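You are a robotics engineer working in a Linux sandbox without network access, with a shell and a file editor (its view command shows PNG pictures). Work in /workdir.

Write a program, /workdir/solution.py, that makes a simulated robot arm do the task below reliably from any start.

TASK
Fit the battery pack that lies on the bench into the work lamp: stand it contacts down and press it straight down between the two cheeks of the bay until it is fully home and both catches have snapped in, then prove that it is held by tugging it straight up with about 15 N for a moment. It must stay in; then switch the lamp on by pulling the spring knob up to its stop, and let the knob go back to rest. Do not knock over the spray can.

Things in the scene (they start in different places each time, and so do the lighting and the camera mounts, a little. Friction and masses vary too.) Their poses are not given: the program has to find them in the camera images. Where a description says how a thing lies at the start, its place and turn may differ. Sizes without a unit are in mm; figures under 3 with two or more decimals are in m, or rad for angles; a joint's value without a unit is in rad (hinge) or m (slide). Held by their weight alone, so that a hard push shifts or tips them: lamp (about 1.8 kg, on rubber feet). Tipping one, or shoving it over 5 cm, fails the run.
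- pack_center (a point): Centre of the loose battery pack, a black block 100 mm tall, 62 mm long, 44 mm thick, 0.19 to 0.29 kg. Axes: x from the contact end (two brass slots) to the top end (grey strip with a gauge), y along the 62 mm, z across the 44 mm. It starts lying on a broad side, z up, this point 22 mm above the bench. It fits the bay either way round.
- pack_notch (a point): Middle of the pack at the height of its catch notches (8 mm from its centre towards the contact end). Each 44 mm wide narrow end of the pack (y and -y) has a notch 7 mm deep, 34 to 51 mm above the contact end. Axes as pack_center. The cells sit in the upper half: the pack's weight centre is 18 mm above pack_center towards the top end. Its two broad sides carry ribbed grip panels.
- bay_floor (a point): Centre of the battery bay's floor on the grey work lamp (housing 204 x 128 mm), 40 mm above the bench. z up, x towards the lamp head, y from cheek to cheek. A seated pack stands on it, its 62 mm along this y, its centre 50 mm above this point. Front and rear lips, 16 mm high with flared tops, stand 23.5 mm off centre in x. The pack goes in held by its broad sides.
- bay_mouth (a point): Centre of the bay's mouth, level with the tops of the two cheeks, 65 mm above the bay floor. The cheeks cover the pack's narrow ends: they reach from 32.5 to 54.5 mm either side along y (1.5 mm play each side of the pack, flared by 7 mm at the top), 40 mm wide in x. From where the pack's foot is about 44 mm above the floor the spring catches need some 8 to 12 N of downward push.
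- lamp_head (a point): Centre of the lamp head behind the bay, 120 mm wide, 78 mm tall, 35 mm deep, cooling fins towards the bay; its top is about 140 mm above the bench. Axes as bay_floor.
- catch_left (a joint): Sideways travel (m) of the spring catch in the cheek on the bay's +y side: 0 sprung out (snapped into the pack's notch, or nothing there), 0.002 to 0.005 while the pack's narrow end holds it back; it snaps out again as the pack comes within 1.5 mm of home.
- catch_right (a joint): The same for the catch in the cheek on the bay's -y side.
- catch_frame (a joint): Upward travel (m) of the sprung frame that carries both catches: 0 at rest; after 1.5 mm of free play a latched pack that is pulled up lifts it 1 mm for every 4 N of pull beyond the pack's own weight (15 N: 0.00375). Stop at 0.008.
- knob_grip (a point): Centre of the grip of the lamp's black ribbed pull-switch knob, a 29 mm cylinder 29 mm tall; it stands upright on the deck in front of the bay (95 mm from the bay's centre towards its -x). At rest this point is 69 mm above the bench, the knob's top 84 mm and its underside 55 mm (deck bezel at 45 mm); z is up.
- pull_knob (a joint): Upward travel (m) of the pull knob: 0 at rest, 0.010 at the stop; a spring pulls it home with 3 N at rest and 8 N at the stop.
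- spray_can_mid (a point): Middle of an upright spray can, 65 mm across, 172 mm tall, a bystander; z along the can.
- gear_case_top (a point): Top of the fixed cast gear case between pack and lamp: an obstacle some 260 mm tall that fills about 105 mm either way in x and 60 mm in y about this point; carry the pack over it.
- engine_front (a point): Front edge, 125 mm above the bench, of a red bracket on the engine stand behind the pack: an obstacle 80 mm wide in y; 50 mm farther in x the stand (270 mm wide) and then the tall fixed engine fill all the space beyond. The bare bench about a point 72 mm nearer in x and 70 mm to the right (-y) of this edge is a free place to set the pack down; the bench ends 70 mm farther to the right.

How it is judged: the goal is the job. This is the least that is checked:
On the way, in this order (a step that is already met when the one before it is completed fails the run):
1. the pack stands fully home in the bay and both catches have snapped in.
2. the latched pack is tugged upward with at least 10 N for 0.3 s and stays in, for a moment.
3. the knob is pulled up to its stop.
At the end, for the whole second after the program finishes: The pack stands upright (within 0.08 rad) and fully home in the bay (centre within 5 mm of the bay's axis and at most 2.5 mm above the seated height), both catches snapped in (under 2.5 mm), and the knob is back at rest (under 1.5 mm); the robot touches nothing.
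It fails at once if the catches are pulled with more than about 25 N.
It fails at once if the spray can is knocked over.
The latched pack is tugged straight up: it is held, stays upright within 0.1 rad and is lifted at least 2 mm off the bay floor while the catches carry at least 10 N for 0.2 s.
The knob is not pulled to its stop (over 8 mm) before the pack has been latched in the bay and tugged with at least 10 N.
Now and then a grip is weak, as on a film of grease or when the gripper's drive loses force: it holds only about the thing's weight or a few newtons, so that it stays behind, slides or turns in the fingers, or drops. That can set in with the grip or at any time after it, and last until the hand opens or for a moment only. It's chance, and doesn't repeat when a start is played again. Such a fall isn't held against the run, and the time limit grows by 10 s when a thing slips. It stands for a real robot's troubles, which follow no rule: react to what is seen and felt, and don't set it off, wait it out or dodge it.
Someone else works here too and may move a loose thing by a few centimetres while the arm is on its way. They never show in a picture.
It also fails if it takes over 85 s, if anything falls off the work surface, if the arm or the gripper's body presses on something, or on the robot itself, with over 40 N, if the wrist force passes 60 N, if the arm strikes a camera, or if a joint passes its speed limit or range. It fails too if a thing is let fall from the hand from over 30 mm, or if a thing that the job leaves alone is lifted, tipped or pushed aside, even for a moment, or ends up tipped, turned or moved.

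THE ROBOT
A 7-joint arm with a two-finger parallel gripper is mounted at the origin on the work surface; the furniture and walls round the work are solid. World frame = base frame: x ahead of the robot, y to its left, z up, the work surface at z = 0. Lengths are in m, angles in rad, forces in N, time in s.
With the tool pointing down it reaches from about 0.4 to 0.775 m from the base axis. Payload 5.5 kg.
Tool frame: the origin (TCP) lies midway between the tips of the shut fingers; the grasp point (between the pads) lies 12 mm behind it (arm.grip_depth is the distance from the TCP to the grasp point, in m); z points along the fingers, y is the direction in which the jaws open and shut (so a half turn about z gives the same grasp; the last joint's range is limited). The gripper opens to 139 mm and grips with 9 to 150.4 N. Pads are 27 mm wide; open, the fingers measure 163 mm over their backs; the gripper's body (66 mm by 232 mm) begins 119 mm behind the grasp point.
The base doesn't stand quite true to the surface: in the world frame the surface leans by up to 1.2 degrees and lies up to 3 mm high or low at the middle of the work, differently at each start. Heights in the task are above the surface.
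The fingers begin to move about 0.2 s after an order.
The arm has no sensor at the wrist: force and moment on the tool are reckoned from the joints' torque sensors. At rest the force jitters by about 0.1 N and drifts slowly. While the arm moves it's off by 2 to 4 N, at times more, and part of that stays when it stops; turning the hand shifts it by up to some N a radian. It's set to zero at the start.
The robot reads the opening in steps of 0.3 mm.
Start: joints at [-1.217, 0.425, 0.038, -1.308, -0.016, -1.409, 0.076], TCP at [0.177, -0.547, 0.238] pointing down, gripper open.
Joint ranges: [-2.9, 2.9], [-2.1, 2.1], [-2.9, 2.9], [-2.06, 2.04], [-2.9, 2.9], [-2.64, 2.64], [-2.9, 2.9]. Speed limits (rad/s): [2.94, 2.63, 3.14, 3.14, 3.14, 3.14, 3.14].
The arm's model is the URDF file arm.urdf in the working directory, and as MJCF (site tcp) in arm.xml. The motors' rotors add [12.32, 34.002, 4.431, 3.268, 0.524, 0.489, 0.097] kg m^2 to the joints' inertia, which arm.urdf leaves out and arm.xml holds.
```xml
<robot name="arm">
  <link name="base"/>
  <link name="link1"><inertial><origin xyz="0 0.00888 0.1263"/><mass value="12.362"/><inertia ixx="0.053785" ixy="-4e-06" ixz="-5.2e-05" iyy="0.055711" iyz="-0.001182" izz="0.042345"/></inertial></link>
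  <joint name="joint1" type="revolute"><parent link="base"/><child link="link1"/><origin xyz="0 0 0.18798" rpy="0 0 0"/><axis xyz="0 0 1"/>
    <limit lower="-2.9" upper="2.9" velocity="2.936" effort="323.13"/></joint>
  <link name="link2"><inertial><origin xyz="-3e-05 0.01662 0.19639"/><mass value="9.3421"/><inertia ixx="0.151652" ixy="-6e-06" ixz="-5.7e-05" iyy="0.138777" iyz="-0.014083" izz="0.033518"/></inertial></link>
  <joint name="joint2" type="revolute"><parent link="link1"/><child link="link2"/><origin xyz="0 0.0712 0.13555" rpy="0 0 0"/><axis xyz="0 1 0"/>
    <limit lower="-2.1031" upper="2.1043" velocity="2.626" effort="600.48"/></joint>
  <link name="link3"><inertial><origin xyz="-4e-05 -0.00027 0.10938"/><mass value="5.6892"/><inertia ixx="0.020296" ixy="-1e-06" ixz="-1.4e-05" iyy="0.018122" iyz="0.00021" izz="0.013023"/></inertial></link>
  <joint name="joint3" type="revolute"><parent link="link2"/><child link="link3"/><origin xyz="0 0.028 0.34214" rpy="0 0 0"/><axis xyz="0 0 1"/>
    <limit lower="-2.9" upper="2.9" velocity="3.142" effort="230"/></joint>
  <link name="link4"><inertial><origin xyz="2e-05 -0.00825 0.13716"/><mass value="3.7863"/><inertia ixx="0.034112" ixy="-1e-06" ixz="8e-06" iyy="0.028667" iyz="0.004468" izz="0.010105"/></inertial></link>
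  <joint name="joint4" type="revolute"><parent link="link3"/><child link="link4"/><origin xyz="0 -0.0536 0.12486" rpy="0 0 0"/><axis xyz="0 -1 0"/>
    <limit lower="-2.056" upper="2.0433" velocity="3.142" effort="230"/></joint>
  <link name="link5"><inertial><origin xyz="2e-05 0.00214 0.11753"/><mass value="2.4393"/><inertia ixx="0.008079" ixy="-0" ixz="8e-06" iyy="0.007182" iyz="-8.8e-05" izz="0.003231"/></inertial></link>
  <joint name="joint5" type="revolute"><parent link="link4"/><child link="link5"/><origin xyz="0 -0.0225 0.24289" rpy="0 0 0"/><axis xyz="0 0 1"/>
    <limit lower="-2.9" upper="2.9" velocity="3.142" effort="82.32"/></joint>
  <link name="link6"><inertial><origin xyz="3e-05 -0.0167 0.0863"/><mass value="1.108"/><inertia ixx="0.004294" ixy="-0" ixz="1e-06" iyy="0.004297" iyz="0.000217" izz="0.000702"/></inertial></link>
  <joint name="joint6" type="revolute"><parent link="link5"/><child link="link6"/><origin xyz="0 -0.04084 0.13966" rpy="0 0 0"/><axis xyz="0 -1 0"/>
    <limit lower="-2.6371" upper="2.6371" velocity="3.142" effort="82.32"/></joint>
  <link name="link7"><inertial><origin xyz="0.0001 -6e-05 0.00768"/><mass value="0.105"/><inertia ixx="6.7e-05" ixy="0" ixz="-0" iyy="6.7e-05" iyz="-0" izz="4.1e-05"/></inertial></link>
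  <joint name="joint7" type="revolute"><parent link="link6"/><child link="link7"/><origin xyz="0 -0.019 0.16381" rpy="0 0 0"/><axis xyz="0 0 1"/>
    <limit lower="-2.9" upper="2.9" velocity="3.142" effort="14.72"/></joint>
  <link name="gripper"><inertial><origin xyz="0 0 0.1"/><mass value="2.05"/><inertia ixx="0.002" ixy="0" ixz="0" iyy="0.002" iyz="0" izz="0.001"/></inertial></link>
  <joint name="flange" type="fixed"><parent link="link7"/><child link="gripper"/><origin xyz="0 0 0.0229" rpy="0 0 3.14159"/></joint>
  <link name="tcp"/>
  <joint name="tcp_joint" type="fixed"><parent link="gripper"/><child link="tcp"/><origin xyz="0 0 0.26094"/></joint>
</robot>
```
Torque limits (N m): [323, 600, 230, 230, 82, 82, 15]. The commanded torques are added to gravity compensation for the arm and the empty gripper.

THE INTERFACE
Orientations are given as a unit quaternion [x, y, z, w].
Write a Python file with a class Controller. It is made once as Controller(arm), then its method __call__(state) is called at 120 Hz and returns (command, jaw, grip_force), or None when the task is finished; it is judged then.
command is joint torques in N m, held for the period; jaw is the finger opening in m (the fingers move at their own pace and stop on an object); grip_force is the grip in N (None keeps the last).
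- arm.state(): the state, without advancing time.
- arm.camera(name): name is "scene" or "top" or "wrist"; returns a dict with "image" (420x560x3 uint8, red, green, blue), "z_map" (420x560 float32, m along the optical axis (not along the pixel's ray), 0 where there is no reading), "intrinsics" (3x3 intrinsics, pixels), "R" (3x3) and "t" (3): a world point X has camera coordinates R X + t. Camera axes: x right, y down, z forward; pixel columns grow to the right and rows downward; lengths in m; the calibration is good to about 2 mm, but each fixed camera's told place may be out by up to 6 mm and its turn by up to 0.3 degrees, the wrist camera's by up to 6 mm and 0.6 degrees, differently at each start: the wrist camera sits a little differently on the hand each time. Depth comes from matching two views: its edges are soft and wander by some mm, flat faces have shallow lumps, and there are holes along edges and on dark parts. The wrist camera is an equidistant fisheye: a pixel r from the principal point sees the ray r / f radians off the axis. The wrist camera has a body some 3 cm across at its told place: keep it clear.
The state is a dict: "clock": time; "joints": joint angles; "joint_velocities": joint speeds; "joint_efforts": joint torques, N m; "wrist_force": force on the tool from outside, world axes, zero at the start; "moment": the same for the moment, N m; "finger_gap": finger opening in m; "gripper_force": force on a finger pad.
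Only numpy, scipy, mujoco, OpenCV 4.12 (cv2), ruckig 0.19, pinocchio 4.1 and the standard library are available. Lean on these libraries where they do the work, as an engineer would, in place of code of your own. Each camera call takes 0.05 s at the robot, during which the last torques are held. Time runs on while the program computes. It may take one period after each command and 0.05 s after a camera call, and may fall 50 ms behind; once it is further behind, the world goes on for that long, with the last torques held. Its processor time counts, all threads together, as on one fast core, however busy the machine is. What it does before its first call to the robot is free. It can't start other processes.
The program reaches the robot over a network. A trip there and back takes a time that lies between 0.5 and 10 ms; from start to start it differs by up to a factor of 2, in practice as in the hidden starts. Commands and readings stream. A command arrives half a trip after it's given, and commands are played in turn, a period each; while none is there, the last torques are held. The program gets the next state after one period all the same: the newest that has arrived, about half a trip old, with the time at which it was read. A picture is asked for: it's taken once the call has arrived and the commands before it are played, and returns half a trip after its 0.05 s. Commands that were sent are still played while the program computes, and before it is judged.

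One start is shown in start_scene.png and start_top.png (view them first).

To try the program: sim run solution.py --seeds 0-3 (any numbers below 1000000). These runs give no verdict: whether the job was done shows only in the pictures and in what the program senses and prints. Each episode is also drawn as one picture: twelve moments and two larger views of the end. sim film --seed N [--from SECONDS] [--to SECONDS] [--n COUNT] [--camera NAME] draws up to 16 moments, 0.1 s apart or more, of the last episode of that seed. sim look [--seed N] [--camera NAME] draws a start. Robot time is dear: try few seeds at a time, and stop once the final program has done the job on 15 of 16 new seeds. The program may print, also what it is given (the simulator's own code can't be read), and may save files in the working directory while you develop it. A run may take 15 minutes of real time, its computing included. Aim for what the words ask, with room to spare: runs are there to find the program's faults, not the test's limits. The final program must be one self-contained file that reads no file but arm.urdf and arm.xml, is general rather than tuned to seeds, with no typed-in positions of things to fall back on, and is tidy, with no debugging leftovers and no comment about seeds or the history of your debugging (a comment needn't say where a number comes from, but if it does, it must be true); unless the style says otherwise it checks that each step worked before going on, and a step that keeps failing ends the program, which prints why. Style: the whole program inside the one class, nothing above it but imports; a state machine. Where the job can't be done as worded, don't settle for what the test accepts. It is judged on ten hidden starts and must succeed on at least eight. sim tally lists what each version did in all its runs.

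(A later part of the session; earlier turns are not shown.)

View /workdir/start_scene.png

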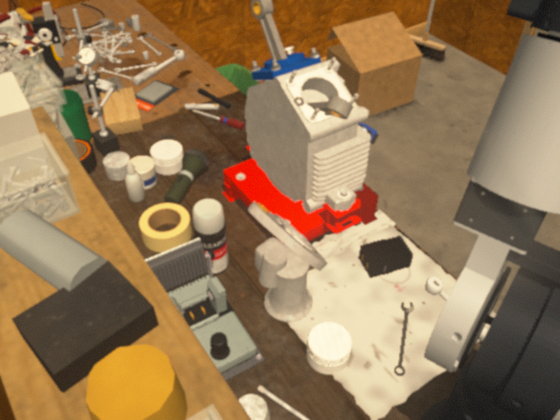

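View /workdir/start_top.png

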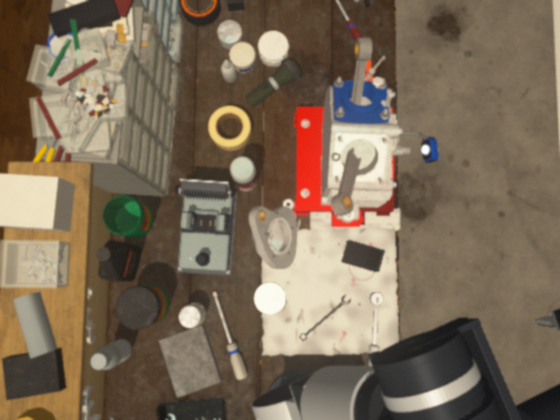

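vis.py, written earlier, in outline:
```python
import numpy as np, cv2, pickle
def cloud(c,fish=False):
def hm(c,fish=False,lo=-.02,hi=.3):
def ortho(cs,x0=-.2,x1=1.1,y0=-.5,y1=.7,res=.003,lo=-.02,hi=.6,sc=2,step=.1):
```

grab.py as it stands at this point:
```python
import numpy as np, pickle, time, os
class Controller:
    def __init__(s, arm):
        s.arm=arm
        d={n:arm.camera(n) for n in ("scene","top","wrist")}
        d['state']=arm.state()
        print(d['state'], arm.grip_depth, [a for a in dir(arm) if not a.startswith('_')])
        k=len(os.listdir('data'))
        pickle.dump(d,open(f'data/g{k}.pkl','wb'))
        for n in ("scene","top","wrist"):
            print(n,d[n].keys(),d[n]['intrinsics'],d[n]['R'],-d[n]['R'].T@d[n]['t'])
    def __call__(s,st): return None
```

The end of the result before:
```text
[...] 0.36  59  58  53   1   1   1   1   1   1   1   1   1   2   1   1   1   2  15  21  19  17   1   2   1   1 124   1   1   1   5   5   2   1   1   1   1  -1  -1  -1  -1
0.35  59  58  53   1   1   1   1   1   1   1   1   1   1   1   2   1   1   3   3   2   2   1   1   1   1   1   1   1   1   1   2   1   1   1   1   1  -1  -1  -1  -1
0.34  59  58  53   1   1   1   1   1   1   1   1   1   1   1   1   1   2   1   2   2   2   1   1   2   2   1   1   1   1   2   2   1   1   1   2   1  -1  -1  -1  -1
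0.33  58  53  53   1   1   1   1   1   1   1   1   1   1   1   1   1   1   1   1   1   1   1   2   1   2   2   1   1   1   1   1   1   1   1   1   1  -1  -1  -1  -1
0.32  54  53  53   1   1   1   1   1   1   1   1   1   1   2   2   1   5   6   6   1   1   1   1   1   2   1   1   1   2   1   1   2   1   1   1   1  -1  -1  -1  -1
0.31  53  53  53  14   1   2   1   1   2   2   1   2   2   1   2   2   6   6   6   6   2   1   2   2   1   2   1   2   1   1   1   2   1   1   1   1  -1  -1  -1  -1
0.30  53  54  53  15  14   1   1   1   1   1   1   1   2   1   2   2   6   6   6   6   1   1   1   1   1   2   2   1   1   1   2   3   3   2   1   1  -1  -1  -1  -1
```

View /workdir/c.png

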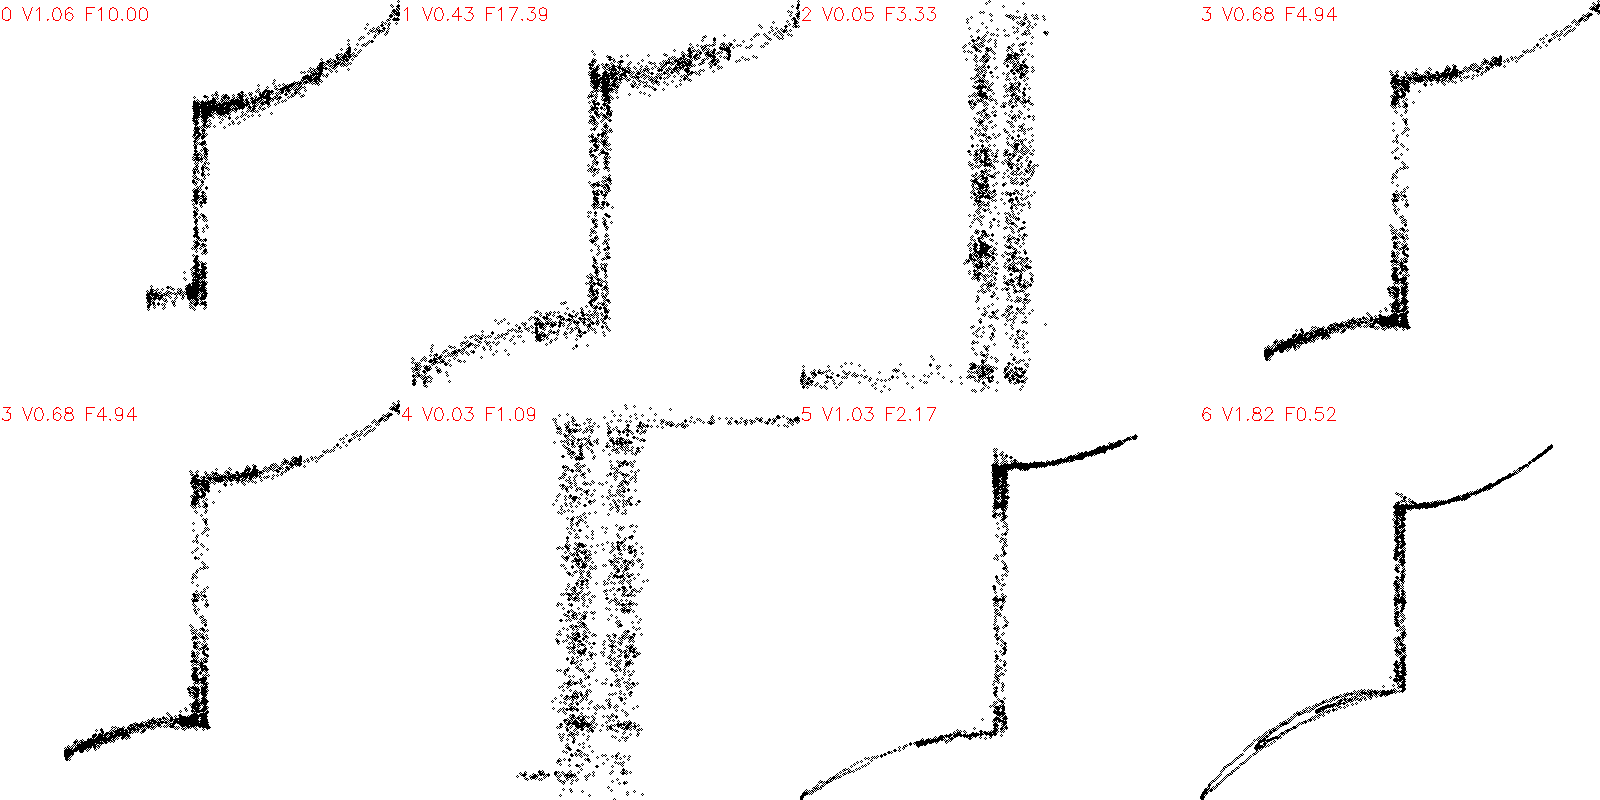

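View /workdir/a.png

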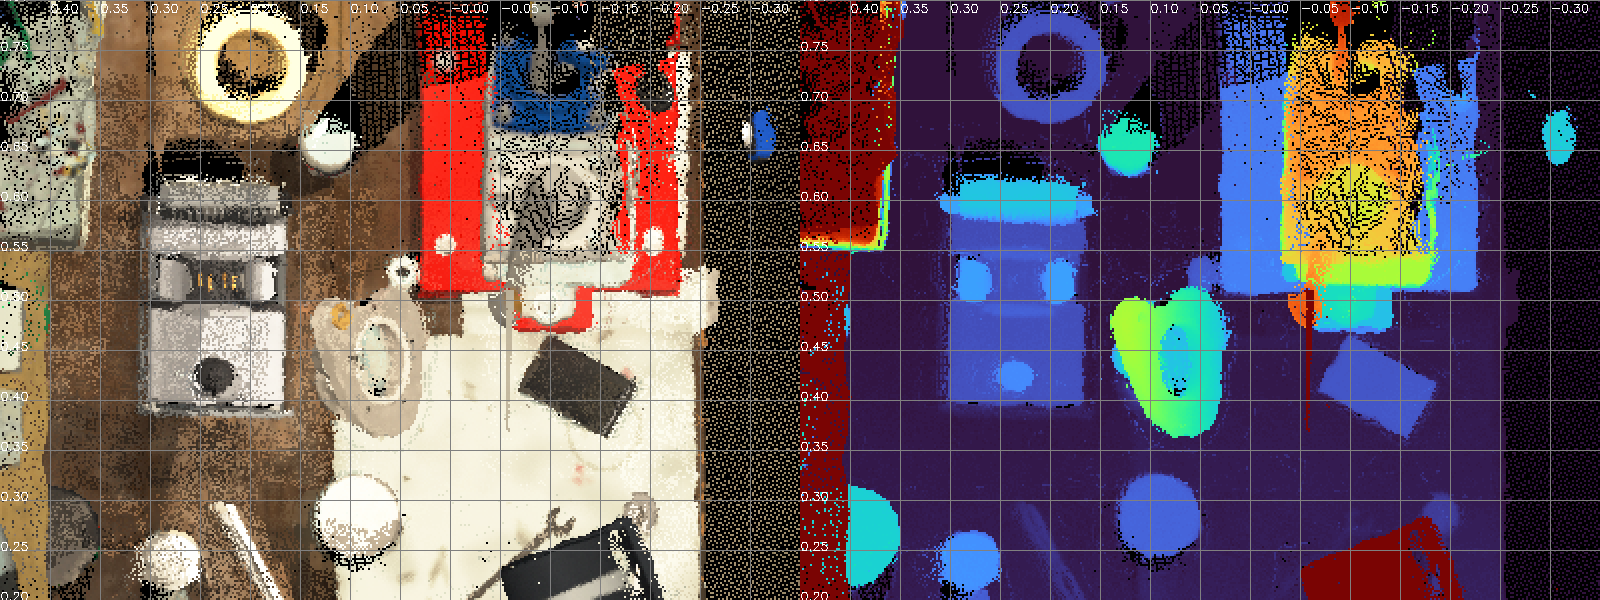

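```bash
cd /workdir; cat > t1.py <<'E'
from vis import *
import mujoco,time
from scipy.optimize import least_squares
from scipy.spatial.transform import Rotation as Ro
np.set_printoptions(linewidth=250,precision=4,suppress=True)
log,pics=pickle.load(open('data/e6.pkl','rb'))
m=mujoco.MjModel.from_xml_path('arm.xml');d=mujoco.MjData(m)
pts={b:[] for b in range(1,9)}
for p in pics:
    if p['name']=='wrist':continue
    z=p['z_map'];k=np.ones((5,5),np.uint8);good=(cv2.dilate(z,k)-cv2.erode(z,k))<.03
    P,ok=cloud(p);P=P[ok&good]
    P=P[(P[:,2]>.3)&(P[:,2]<1.1)&(P[:,1]<.36)&((P[:,0]<.46)|(P[:,2]>.5)|(P[:,1]>.1))&(P[:,0]<.7)]
    d.qpos[:]=p['q'];mujoco.mj_forward(m,d)
    for b in pts: pts[b].append((P-d.xpos[b])@d.xmat[b].reshape(3,3))
rows=[]
for b in (2,4,6,8):
    P=np.vstack(pts[b]);P=P[(abs(P[:,0])<.15)&(abs(P[:,1])<.22)];r=[]
    for ax in (0,1):
        im=np.zeros((700,450),np.float32);i=((.55-P[:,2])*1000).astype(int);j=(225+P[:,ax]*1000).astype(int);s=(i>=0)&(i<700)
        np.add.at(im,(i[s],j[s]),1);im=cv2.cvtColor((255-np.clip(im*50,0,255)).astype(np.uint8),8)
        for k in range(0,700,50):cv2.line(im,(0,k),(450,k),(0,0,255) if k==550 else (200,200,150))
        for k in range(25,450,50):cv2.line(im,(k,0),(k,700),(0,0,255) if k==225 else (200,200,150))
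        cv2.putText(im,f'b{b} {"xy"[ax]}',(0,20),0,.7,(255,0,0));r.append(im)
    rows.append(np.hstack(r))
cv2.imwrite('a.png',np.vstack([np.hstack(rows[:2]),np.hstack(rows[2:])]))
W=[p for p in pics if p['name']=='wrist']
sift=cv2.SIFT_create(600,contrastThreshold=.02);F=[]
for p in W:
    t=time.time()
    z=p['z_map'];k=np.ones((7,7),np.uint8);zf=cv2.medianBlur(z,3);good=((cv2.dilate(zf,k)-cv2.erode(zf,k))<.01)&(zf>.26)&(zf<.8)
    kp,de=sift.detectAndCompute(cv2.cvtColor(p['image'][:260],cv2.COLOR_RGB2GRAY),good[:260].astype(np.uint8))
    uv=np.array([k.pt for k in kp])-.25;K=p['intrinsics'];xy=(uv-K[:2,2])/K[0,0];r=np.linalg.norm(xy,axis=1)[:,None];xy*=np.tan(r)/r
    zz=cv2.blur(zf,(5,5))[uv[:,1].round().astype(int),uv[:,0].round().astype(int)]
    C=np.c_[xy,np.ones(len(xy))]*zz[:,None];F.append((C,de,p['R'],p['t']));print(len(kp),time.time()-t)
def calib(ids):
  M=[]
  for i in ids:
    for j in ids:
        if i>=j:continue
        mm=cv2.BFMatcher(crossCheck=True).match(F[i][1],F[j][1]);a=F[i][0][[x.queryIdx for x in mm]];b=F[j][0][[x.trainIdx for x in mm]]
        s=np.linalg.norm((a-F[i][3])@F[i][2]-(b-F[j][3])@F[j][2],axis=1)<.025
        M.append((i,j,a[s],b[s]))
  def res(x):
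    R=Ro.from_rotvec(x[3:]).as_matrix()
    return np.r_[np.vstack([(a@R.T+x[:3]-F[i][3])@F[i][2]-(b@R.T+x[:3]-F[j][3])@F[j][2] for i,j,a,b in M]).ravel()/.001,x[:3]/.004,x[3:]/.006]
  r=least_squares(res,np.zeros(6),loss='cauchy',x_scale=.005);print(ids,[len(m[2]) for m in M],r.x[:3]*1000,np.degrees(r.x[3:]),np.median(abs(res(np.zeros(6)))),np.median(abs(r.fun)),(r.x[:3]+np.cross(r.x[3:],[0,0,.4]))*1000)
  return r.x
for ids in([5,6],[5,7],[4,7],[0,1],[0,1,2,3],[4,5,6,7],range(8)):x=calib(ids)
np.save('data/x6.npy',x)
E
python t1.py
```

View /workdir/a.png

```text
96 0.053910017013549805
154 0.04814338684082031
128 0.044133663177490234
208 0.028371572494506836
149 0.030252933502197266
119 0.029982805252075195
139 0.03470206260681152
159 0.034609317779541016
[5, 6] [21] [ 4.5028 -2.8747 -0.3691] [0.1202 0.1715 0.0529] 2.618064829576272 0.48318138788983056 [ 5.6999 -3.7138 -0.3691]
[5, 7] [18] [ 6.119  -2.3913 -0.3421] [ 0.2056 -0.0018  0.0034] 2.460778230080115 0.38680152158332426 [ 6.1065 -3.8264 -0.3421]
[4, 7] [13] [ 5.2569 -3.2092 -0.379 ] [0.0819 0.0538 0.0407] 1.8278999820714459 0.5219163019485884 [ 5.6327 -3.7809 -0.379 ]
[0, 1] [4] [ 2.7097 -2.189  -0.3249] [ 0.1513  0.2325 -0.0255] 0.6299197587018704 0.33861928076428516 [ 4.3327 -3.2451 -0.3249]
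[0, 1, 2, 3] [4, 9, 5, 51, 39, 23] [ 3.8833 -2.812  -0.3458] [0.0989 0.1618 0.0591] 0.8370824111707253 0.3701973215410326 [ 5.0131 -3.5022 -0.3458]
[4, 5, 6, 7] [27, 12, 13, 21, 18, 40] [ 5.0785 -2.795  -0.3653] [0.1319 0.104  0.0701] 0.9780469512176149 0.5615860424942887 [ 5.8043 -3.7159 -0.3653]
range(0, 8) [4, 9, 5, 2, 0, 0, 0, 51, 39, 6, 3, 1, 0, 23, 2, 2, 1, 0, 21, 5, 2, 1, 27, 12, 13, 21, 18, 40] [ 4.9871 -2.6392 -0.5579] [0.1294 0.0949 0.2241] 0.8802170758617084 0.46110628542255794 [ 5.6498 -3.5429 -0.5579]
```

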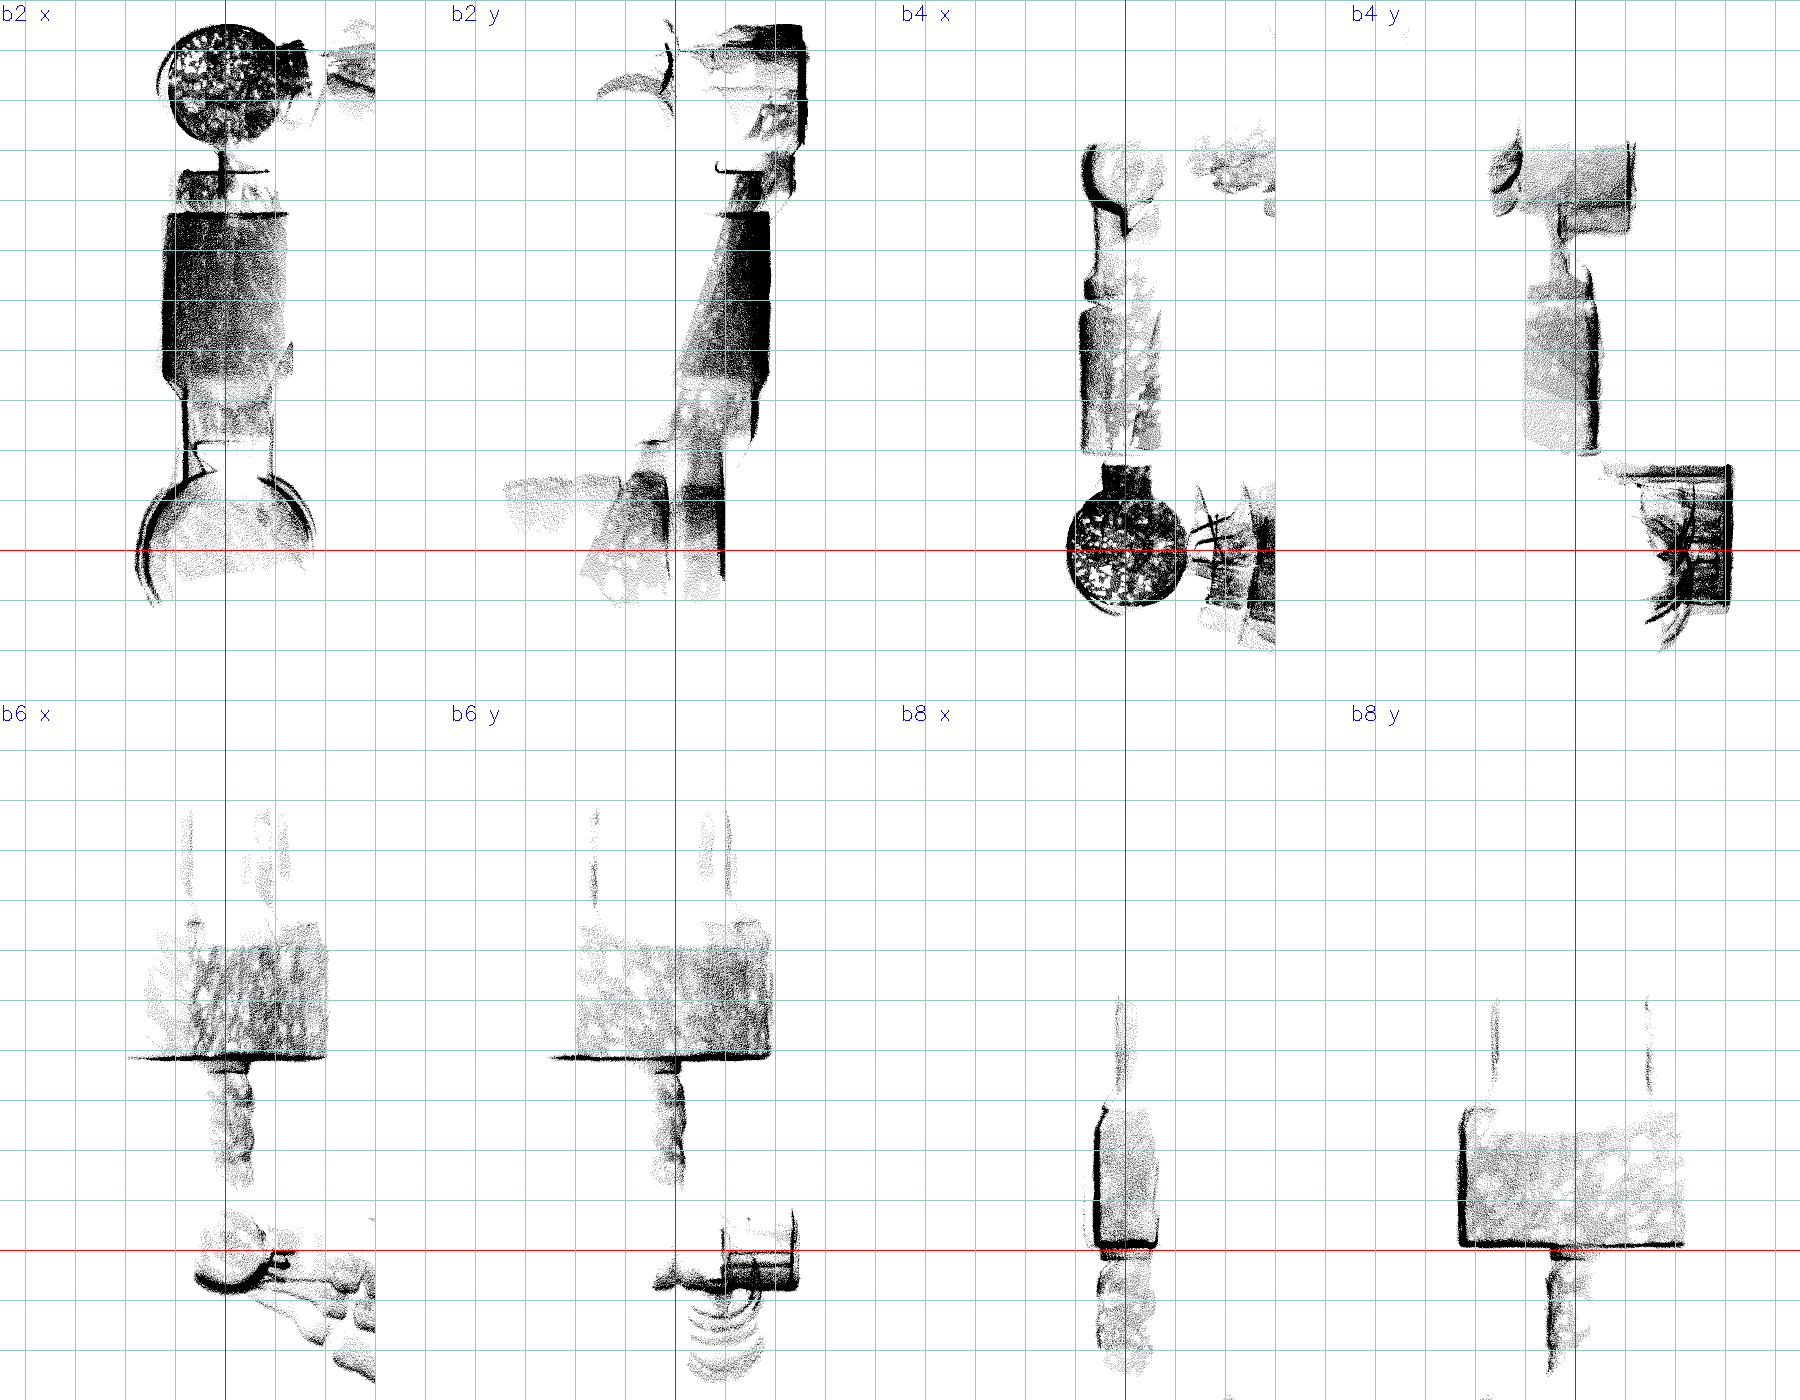

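```bash
cd /workdir; cat > t2.py <<'E'
from vis import *
from scipy.spatial.transform import Rotation as Ro
np.set_printoptions(linewidth=250,precision=4,suppress=True,threshold=100000)
log,pics=pickle.load(open('data/e6.pkl','rb'));x=np.load('data/x6.npy');Rc=Ro.from_rotvec(x[3:]).as_matrix()
W=[p for p in pics if p['name']=='wrist']
for p in W: p['R']=Rc.T@p['R'];p['t']=Rc.T@(p['t']-x[:3])
P,ok=cloud(W[5],1);Q=P[ok&(abs(P[...,2])<.02)&(P[...,1]<.4)]
s=np.ones(len(Q),bool)
for th in(.006,.003,.002,.002):
    c=np.linalg.lstsq(np.c_[Q[s,:2],np.ones(s.sum())],Q[s,2],rcond=None)[0];s=abs(Q[:,:2]@c[:2]+c[2]-Q[:,2])<th
print(c)
n=np.r_[-c[:2],1];n/=np.linalg.norm(n)
cs=[]
for p in W[4:]:
    P,ok=cloud(p,1);im=p['image'].astype(int)
    m=ok&(im[...,0]-im[...,2]>70)&(abs(P[...,0]-.52)<.03)&(abs(P[...,1]-.235)<.03);Q=P[m];a=Q[Q[:,1]>Q[:,1].mean()].mean(0);b=Q[Q[:,1]<Q[:,1].mean()].mean(0);print(a,b,(a+b)/2);cs.append((a+b)/2)
o=np.mean(cs,0);o-=n*((o[2]-o[:2]@c[:2]-c[2]))
yaw=-.012;ex=np.array([np.cos(yaw),np.sin(yaw),0]);ex-=n*(ex@n);R=np.c_[ex,np.cross(n,ex),n]
ims=[];A=[]
for p in W[4:]:
    q=dict(p);q['t']=p['t']+p['R']@o;q['R']=p['R']@R
    z=q['z_map'].copy();z[z<.26]=0;q['z_map']=z
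    im,H=ortho([(q,1)],-.14,.12,-.1,.1,.002,0,.15,4,.02);ims.append(im);P,ok=cloud(q,1);A.append(P[ok])
A=np.vstack(A);A=A[(abs(A[:,0])<.15)&(abs(A[:,1])<.1)&(A[:,2]<.17)]
r=[]
for ax,s in((0,abs(A[:,1])<.01),(1,abs(A[:,0])<.012)):
    im=np.full((450,800,3),255,np.uint8);Q=A[s];im[((.16-Q[:,2])*2500).astype(int).clip(0,449),(400+Q[:,ax]*2500).astype(int)]=0
    for k in range(0,800,50):cv2.line(im,(k,0),(k,450),(0,0,255) if k==400 else (200,200,150));cv2.line(im,(0,k),(800,k),(0,0,255) if k==400 else (200,200,150))
    r.append(im)
cv2.imwrite('a.png',np.vstack([np.hstack(ims[:2]),np.hstack(ims[2:]),np.hstack(r)]))
cv2.imwrite('b.png',np.hstack([cv2.resize(W[2]['image'][100:230,140:290,::-1],None,fx=6,fy=6,interpolation=2),cv2.resize(W[3]['image'][80:177,220:332,::-1],(900,780),interpolation=2)]))
E
python t2.py
```

View /workdir/a.png

View /workdir/b.png

```text
[-0.0181 -0.0034  0.0106]
[0.5246 0.2432 0.0435] [0.524  0.2191 0.0435] [0.5243 0.2311 0.0435]
[0.5238 0.2427 0.0432] [0.5235 0.2184 0.0417] [0.5237 0.2305 0.0424]
[0.5238 0.2424 0.0437] [0.5224 0.2183 0.0609] [0.5231 0.2304 0.0523]
[0.5221 0.2421 0.0603] [0.5219 0.2179 0.0601] [0.522  0.23   0.0602]
```

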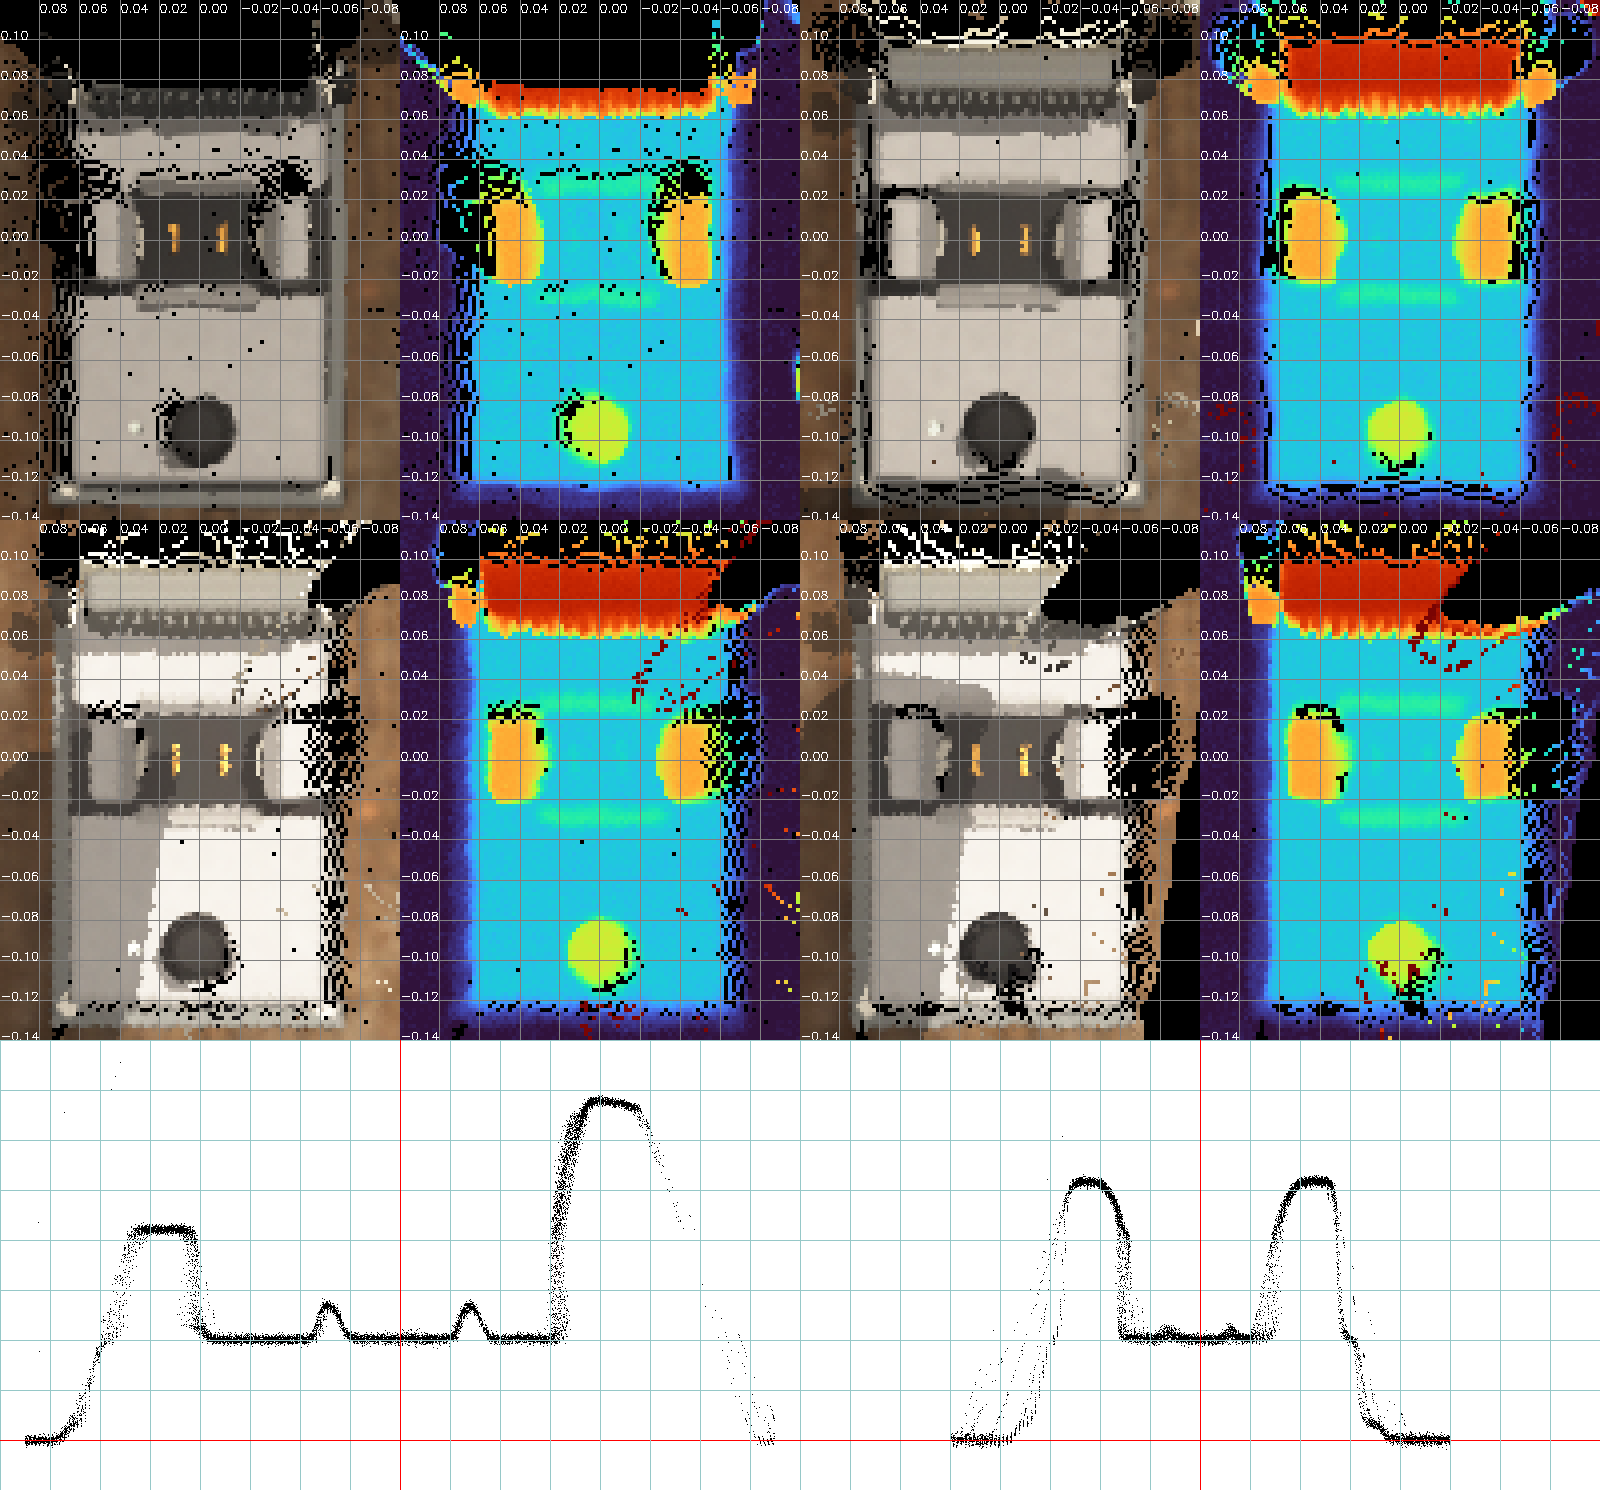

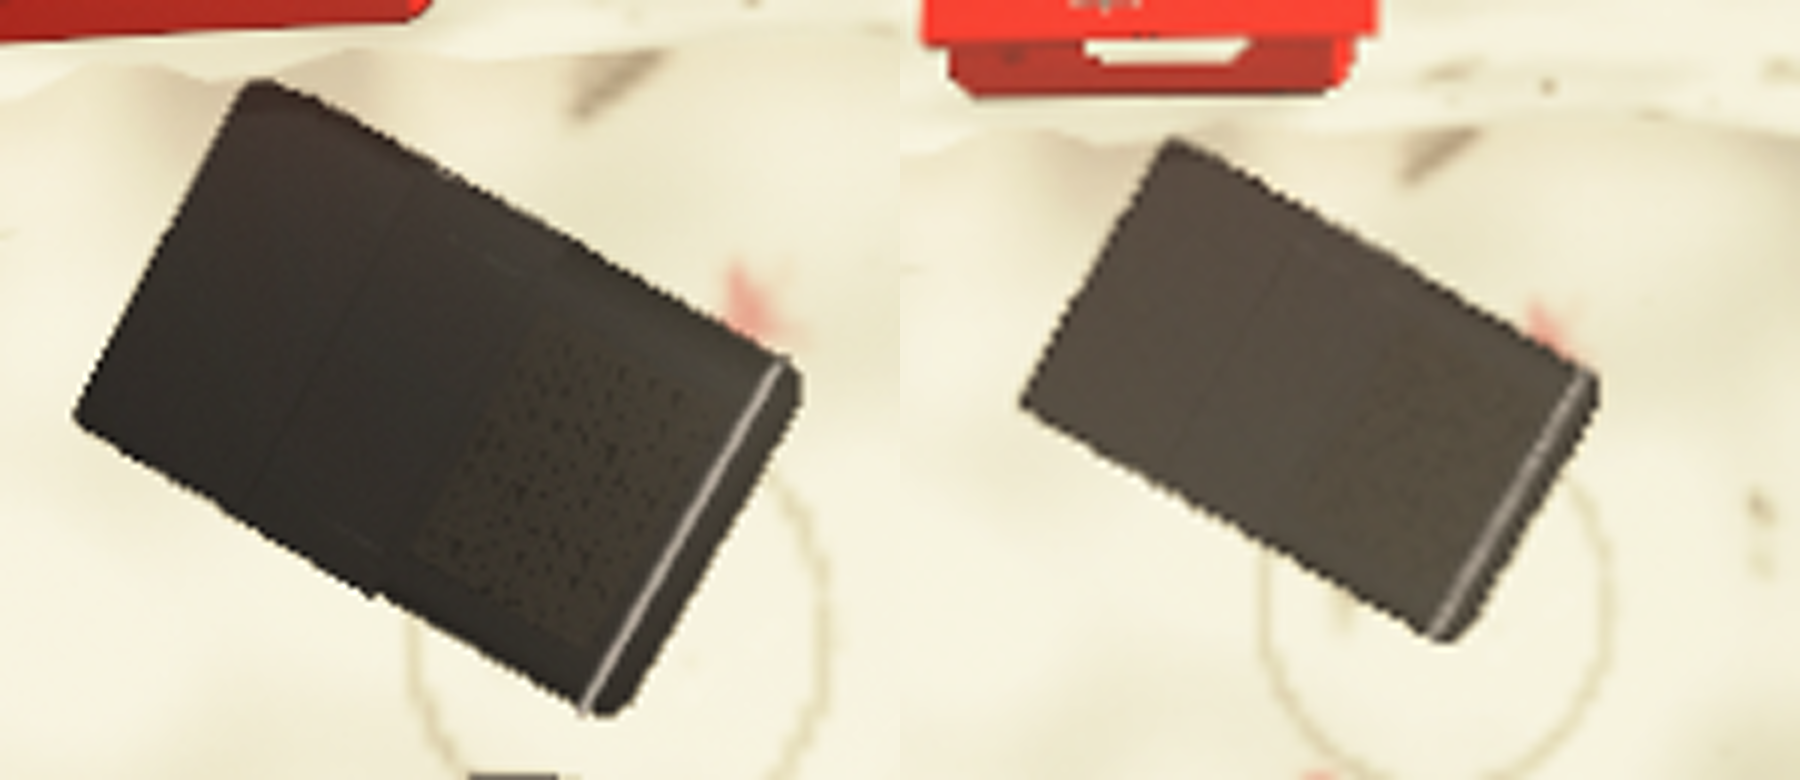

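```bash
cd /workdir; cat > solution.py <<'E'
from collections import Counter
from itertools import product
from types import SimpleNamespace

import cv2
import mujoco
import numpy as np
import pinocchio as pin
from scipy.interpolate import BPoly, CubicSpline
from scipy.ndimage import map_coordinates
from scipy.optimize import least_squares
from scipy.spatial import cKDTree
from scipy.spatial.transform import Rotation


class Controller:
    """Fits the battery pack into the work lamp, tugs it and pulls the switch knob.

    A state machine. Each state is a generator that yields once per control period and
    returns the name of the next state; a failed check raises Fault, which names the state
    that recovers. The usual run is

        map_scene > calibrate > pick > set_down > pick > carry > insert > tug
                  > let_go > pull_knob > verify

    as the pack has to be stood up by its narrow ends before its broad sides can be held.
    Poses are 4x4 matrices in the bench frame: the base frame, levelled on the bench.
    """

    class Fault(Exception):
        """A step did not work; `resume` is the state to go on with (None: give up)."""

        def __init__(self, reason, resume):
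            super().__init__(reason)
            self.resume = resume

    DT = 1 / 120
    MAX_FAULTS = 4                      # per state
    UP = np.array([0.0, 0.0, 1.0])

    # Arm
    SPEED_LIMIT = np.array([2.94, 2.63, 3.14, 3.14, 3.14, 3.14, 3.14])
    TORQUE_LIMIT = np.array([323, 600, 230, 230, 82, 82, 15])
    DRY_FRICTION = np.array([4.6, 10.7, 3.0, 3.0, 1.0, 1.4, 0.24])
    VISCOUS_FRICTION = np.array([4.6, 11.0, 2.6, 2.6, 0.7, 0.7, 0.15])
    BANDWIDTH = 20.0                    # rad/s, of the joint servo
    LATENCY = 0.01
    SOLVED = [0, 1, 3, 4, 5, 6]         # joint 3 is chosen freely: it swings the elbow
    SWIVELS = (0.0, 0.6, -0.6, 1.1)
    LINKS = (                           # body, both ends of a capsule in it, radius
        (1, (0, 0, -0.10), (0, 0, 0.13), 0.11),
        (2, (0, 0.03, 0.0), (0, 0.03, 0.36), 0.075),
        (4, (0, 0.0, 0.0), (0, 0.12, 0.0), 0.08),
        (4, (0, -0.015, 0.08), (0, -0.015, 0.30), 0.05),
        (6, (0, -0.01, 0.0), (0, 0.10, 0.0), 0.055),
        (6, (0, -0.019, 0.05), (0, -0.019, 0.17), 0.035),
    )

    # Things
    PACK_HALF = np.array([0.050, 0.031, 0.022])
    PACK_WEIGHT = 2.4
    DECK, MOUTH, KNOB_TOP, KNOB_GRIP, KNOB_X = 0.040, 0.105, 0.084, 0.069, -0.095
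    LAMP_BLOCKS = (                     # x range, y range, height; later ones cover earlier
        (-0.150, 0.060, -0.090, 0.090, 0.0),
        (-0.122, 0.082, -0.064, 0.064, DECK),
        (-0.020, 0.020, 0.033, 0.055, MOUTH),
        (-0.020, 0.020, -0.055, -0.033, MOUTH),
        (-0.108, -0.082, -0.013, 0.013, KNOB_TOP),
        (0.066, 0.098, -0.060, 0.060, 0.134),
    )
    FREE_PLACE = np.array([-0.072, -0.070])     # from the front edge of the red bracket

    # Forces
    GRIP, SEAT_FORCE, TUG_FORCE, KNOB_FORCE = 70.0, 22.0, 14.5, 10.0

    # The space that is mapped
    LOW, HIGH, CELL = np.array([0.10, -0.45, 0.0]), np.array([0.85, 0.55, 0.75]), 0.005
    FAR = 0.12                          # obstacle distances are exact up to this

    def __init__(self, arm):
        cv2.setNumThreads(1)
        self.arm = arm
        self.model = mujoco.MjModel.from_xml_path("arm.xml")
        self.model.opt.gravity[:] = 0
        self.model.opt.disableflags |= mujoco.mjtDisableBit.mjDSBL_CONSTRAINT
        self.data = mujoco.MjData(self.model)
        self.first_link = self.model.body_pos[1].copy()
        self.base = np.eye(4)           # the robot's base in the bench frame
        self.rng = np.random.default_rng(0)
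        self.sift = cv2.SIFT_create(500, contrastThreshold=0.015)
        self.build_shapes()

        self.rays = {}
        self.mount_error = np.zeros(6)  # of the wrist camera, in its own frame
        self.landmarks, self.matches = [], []
        self.obstacles = np.zeros((0, 3))
        self.field = None
        self.pack = self.lamp = self.knob = self.free_place = None
        self.held = None                # the pack's pose in the tool frame while it is held
        self.held_bias = np.eye(4)
        self.width = 0.0                # of the pack between the jaws

        self.state = arm.state()
        self.home = np.array(self.state["joints"])
        self.q, self.qd, self.qdd = self.home.copy(), np.zeros(7), np.zeros(7)
        self.error_sum = np.zeros(7)
        self.friction = self.DRY_FRICTION.copy()
        self.parked = True
        self.force, self.tare = np.zeros(3), np.zeros(3)
        self.jaw = self.state["finger_gap"]
        self.machine = self.run()

    def __call__(self, state):
        self.state = state
        self.force += 0.4 * (self.base[:3, :3] @ state["wrist_force"] - self.force)
        try:
            next(self.machine)
        except StopIteration:
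            return None
        return self.torque(), self.jaw, self.GRIP

    def run(self):
        name, faults = "map_scene", Counter()
        while name != "done":
            try:
                name = yield from getattr(self, name)()
            except self.Fault as fault:
                faults[name] += 1
                print(f"{self.state['clock']:.1f} s, {name}: {fault}")
                yield from self.park()
                if fault.resume is None or faults[name] >= self.MAX_FAULTS:
                    print(f"Giving up in {name}: {fault}")
                    return
                name = fault.resume
        print(f"Done after {self.state['clock']:.1f} s")

    # ------------------------------------------------------------------ states

    def map_scene(self):
        """Finds the bench, the obstacles, the lamp and the pack from above."""
        view = yield from self.picture("top")
        self.level([view])
        self.add_obstacles(view)
        self.lamp = self.search_lamp(view)
        self.pack = self.search_pack(view)
        self.free_place = self.find_free_place(view)
        if self.lamp is None or self.pack is None or self.free_place is None:
            raise self.Fault("lamp, pack or engine bracket not seen from above", "map_scene")
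        return "calibrate"

    def calibrate(self):
        """Two wrist views with the hand turned between them show how the camera is mounted."""
        views = []
        for yaws, lean in (((-80, -65), 0.3), ((0, 15), 0.0)):
            yield from self.move(self.viewpoint(self.pack[:3, 3], 0.2, np.radians(yaws), lean))
            views.append((yield from self.picture("wrist")))
            self.refine_mount(views[-1])
        self.level(views)
        for view in views:
            self.add_obstacles(view)
        place = self.find_free_place(views[-1])
        if place is not None:
            self.free_place = place
        return "pick" if self.recognise_pack(views[-1]) else "inspect_pack"

    def inspect_pack(self):
        """Looks closely at the place where the pack is thought to be."""
        yield from self.withdraw()
        yield from self.move(self.viewpoint(self.pack[:3, 3], 0.18, np.radians(range(-180, 180, 30))))
        view = yield from self.picture("wrist")
        self.add_obstacles(view)
        if not self.recognise_pack(view):
            raise self.Fault("the pack is not where it was", "find_pack")
        return "pick"

    def find_pack(self):
        """Takes the arm out of the top camera's view and searches the whole bench."""
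        yield from self.withdraw()
        yield from self.move(self.home)
        view = yield from self.picture("top")
        pack = self.search_pack(view)
        if pack is None:
            raise self.Fault("the pack is nowhere to be seen", "find_pack")
        self.pack = pack
        return "inspect_pack"

    def pick(self):
        """Grasps the pack: for the bay if it stands, else so that it can be stood up."""
        yield from self.park()
        self.build_field()
        grasp = self.plan_pick()
        self.jaw = grasp.gap
        yield from self.move(grasp.q_before)

        view = yield from self.picture("wrist")
        self.refine_mount(view)
        self.place_view(view)
        seen, quality = self.fit_resting_pack(view, self.pack)
        shift, turn = self.difference(self.pack, seen)
        if quality < 0.7 or shift > 0.008 or turn > 0.1:
            raise self.Fault("the pack has been moved", "inspect_pack")
        self.pack = seen
        target = self.pack @ grasp.pose
        yield from self.line(target @ self.pose([0, 0, -0.045]))
        yield from self.line(target, limit=12.0, speed=0.08)

        yield from self.close(grasp.width, "inspect_pack")
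        yield from self.take_hold(grasp.width)
        if self.in_bay():
            return "insert"
        yield from self.line(self.pose(0.03 * self.UP - 0.01 * target[:3, 2]) @ self.tool())
        yield from self.check_hold()
        return "carry" if self.fit_for_bay() else "set_down"

    def set_down(self):
        """Stands the held pack on the free place (or lays it there, if only that is possible)."""
        for _ in range(3):
            yield from self.park()
            place = (self.plan_place(self.held, self.width, self.q, True)
                     or self.plan_place(self.held, self.width, self.q, False))
            if place is None:
                raise self.Fault("no way to set the pack down", None)
            yield from self.move(place.q_before)
            if not (yield from self.check_hold()):
                break
        yield from self.zero_force()
        gap = self.lowest(self.tool() @ self.held)
        _, force = yield from self.press(-self.UP, 7.0, gap + 0.03, rush=gap - 0.006, dwell=0.05)
        if force < 4.0:
            raise self.Fault("the bench was not felt under the pack", "set_down")
        yield from self.press(-self.UP, 2.5, 0.002, dwell=0.05)
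        yield from self.release()
        return "inspect_pack"

    def carry(self):
        """Brings the pack over the bay, measuring the lamp on the way."""
        yield from self.withdraw()
        yield from self.park()
        self.build_field()
        hover = self.plan_hover()
        yield from self.move(self.reach(self.beside(hover.pose), hover.q))
        view = yield from self.picture("wrist")
        self.add_obstacles(view)
        if not self.measure_lamp(view):
            raise self.Fault("the bay's contacts are not in view", "carry")
        yield from self.check_hold(view)
        if not self.fit_for_bay():
            raise self.Fault("the pack has slipped too far in the fingers", "set_down")
        self.build_field()
        yield from self.move(self.plan_hover().q)

        view = yield from self.picture("wrist")
        knob = self.find_knob(view, self.knob)
        if knob is None or np.linalg.norm(knob - self.knob) > 0.004:
            raise self.Fault("the lamp has been moved", "carry")
        if (yield from self.check_hold(view)):
            raise self.Fault("the pack is slipping", "carry")
        return "insert"

    def insert(self):
        """Presses the pack straight down until it stands on the bay's floor."""
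        yield from self.zero_force()
        gap = self.foot_height()
        _, force = yield from self.press(-self.lamp[:3, 2], self.SEAT_FORCE, gap + 0.005,
                                         rush=gap - 0.004, dwell=0.25, give=True)
        height = self.foot_height()
        yield from self.press(-self.lamp[:3, 2], 2.0, 0.0, dwell=0.05)
        slipped = yield from self.check_hold()
        if slipped or force < 0.8 * self.SEAT_FORCE:
            raise self.Fault("the fingers slid while pressing", "regrip")
        if height > 0.003:
            raise self.Fault(f"the pack jams {height * 1e3:.0f} mm above the floor", "carry")
        return "tug"

    def regrip(self):
        """Takes a fresh grip on the pack in the bay, opening just enough to let go of it."""
        if not self.in_bay(self.tool() @ self.held):
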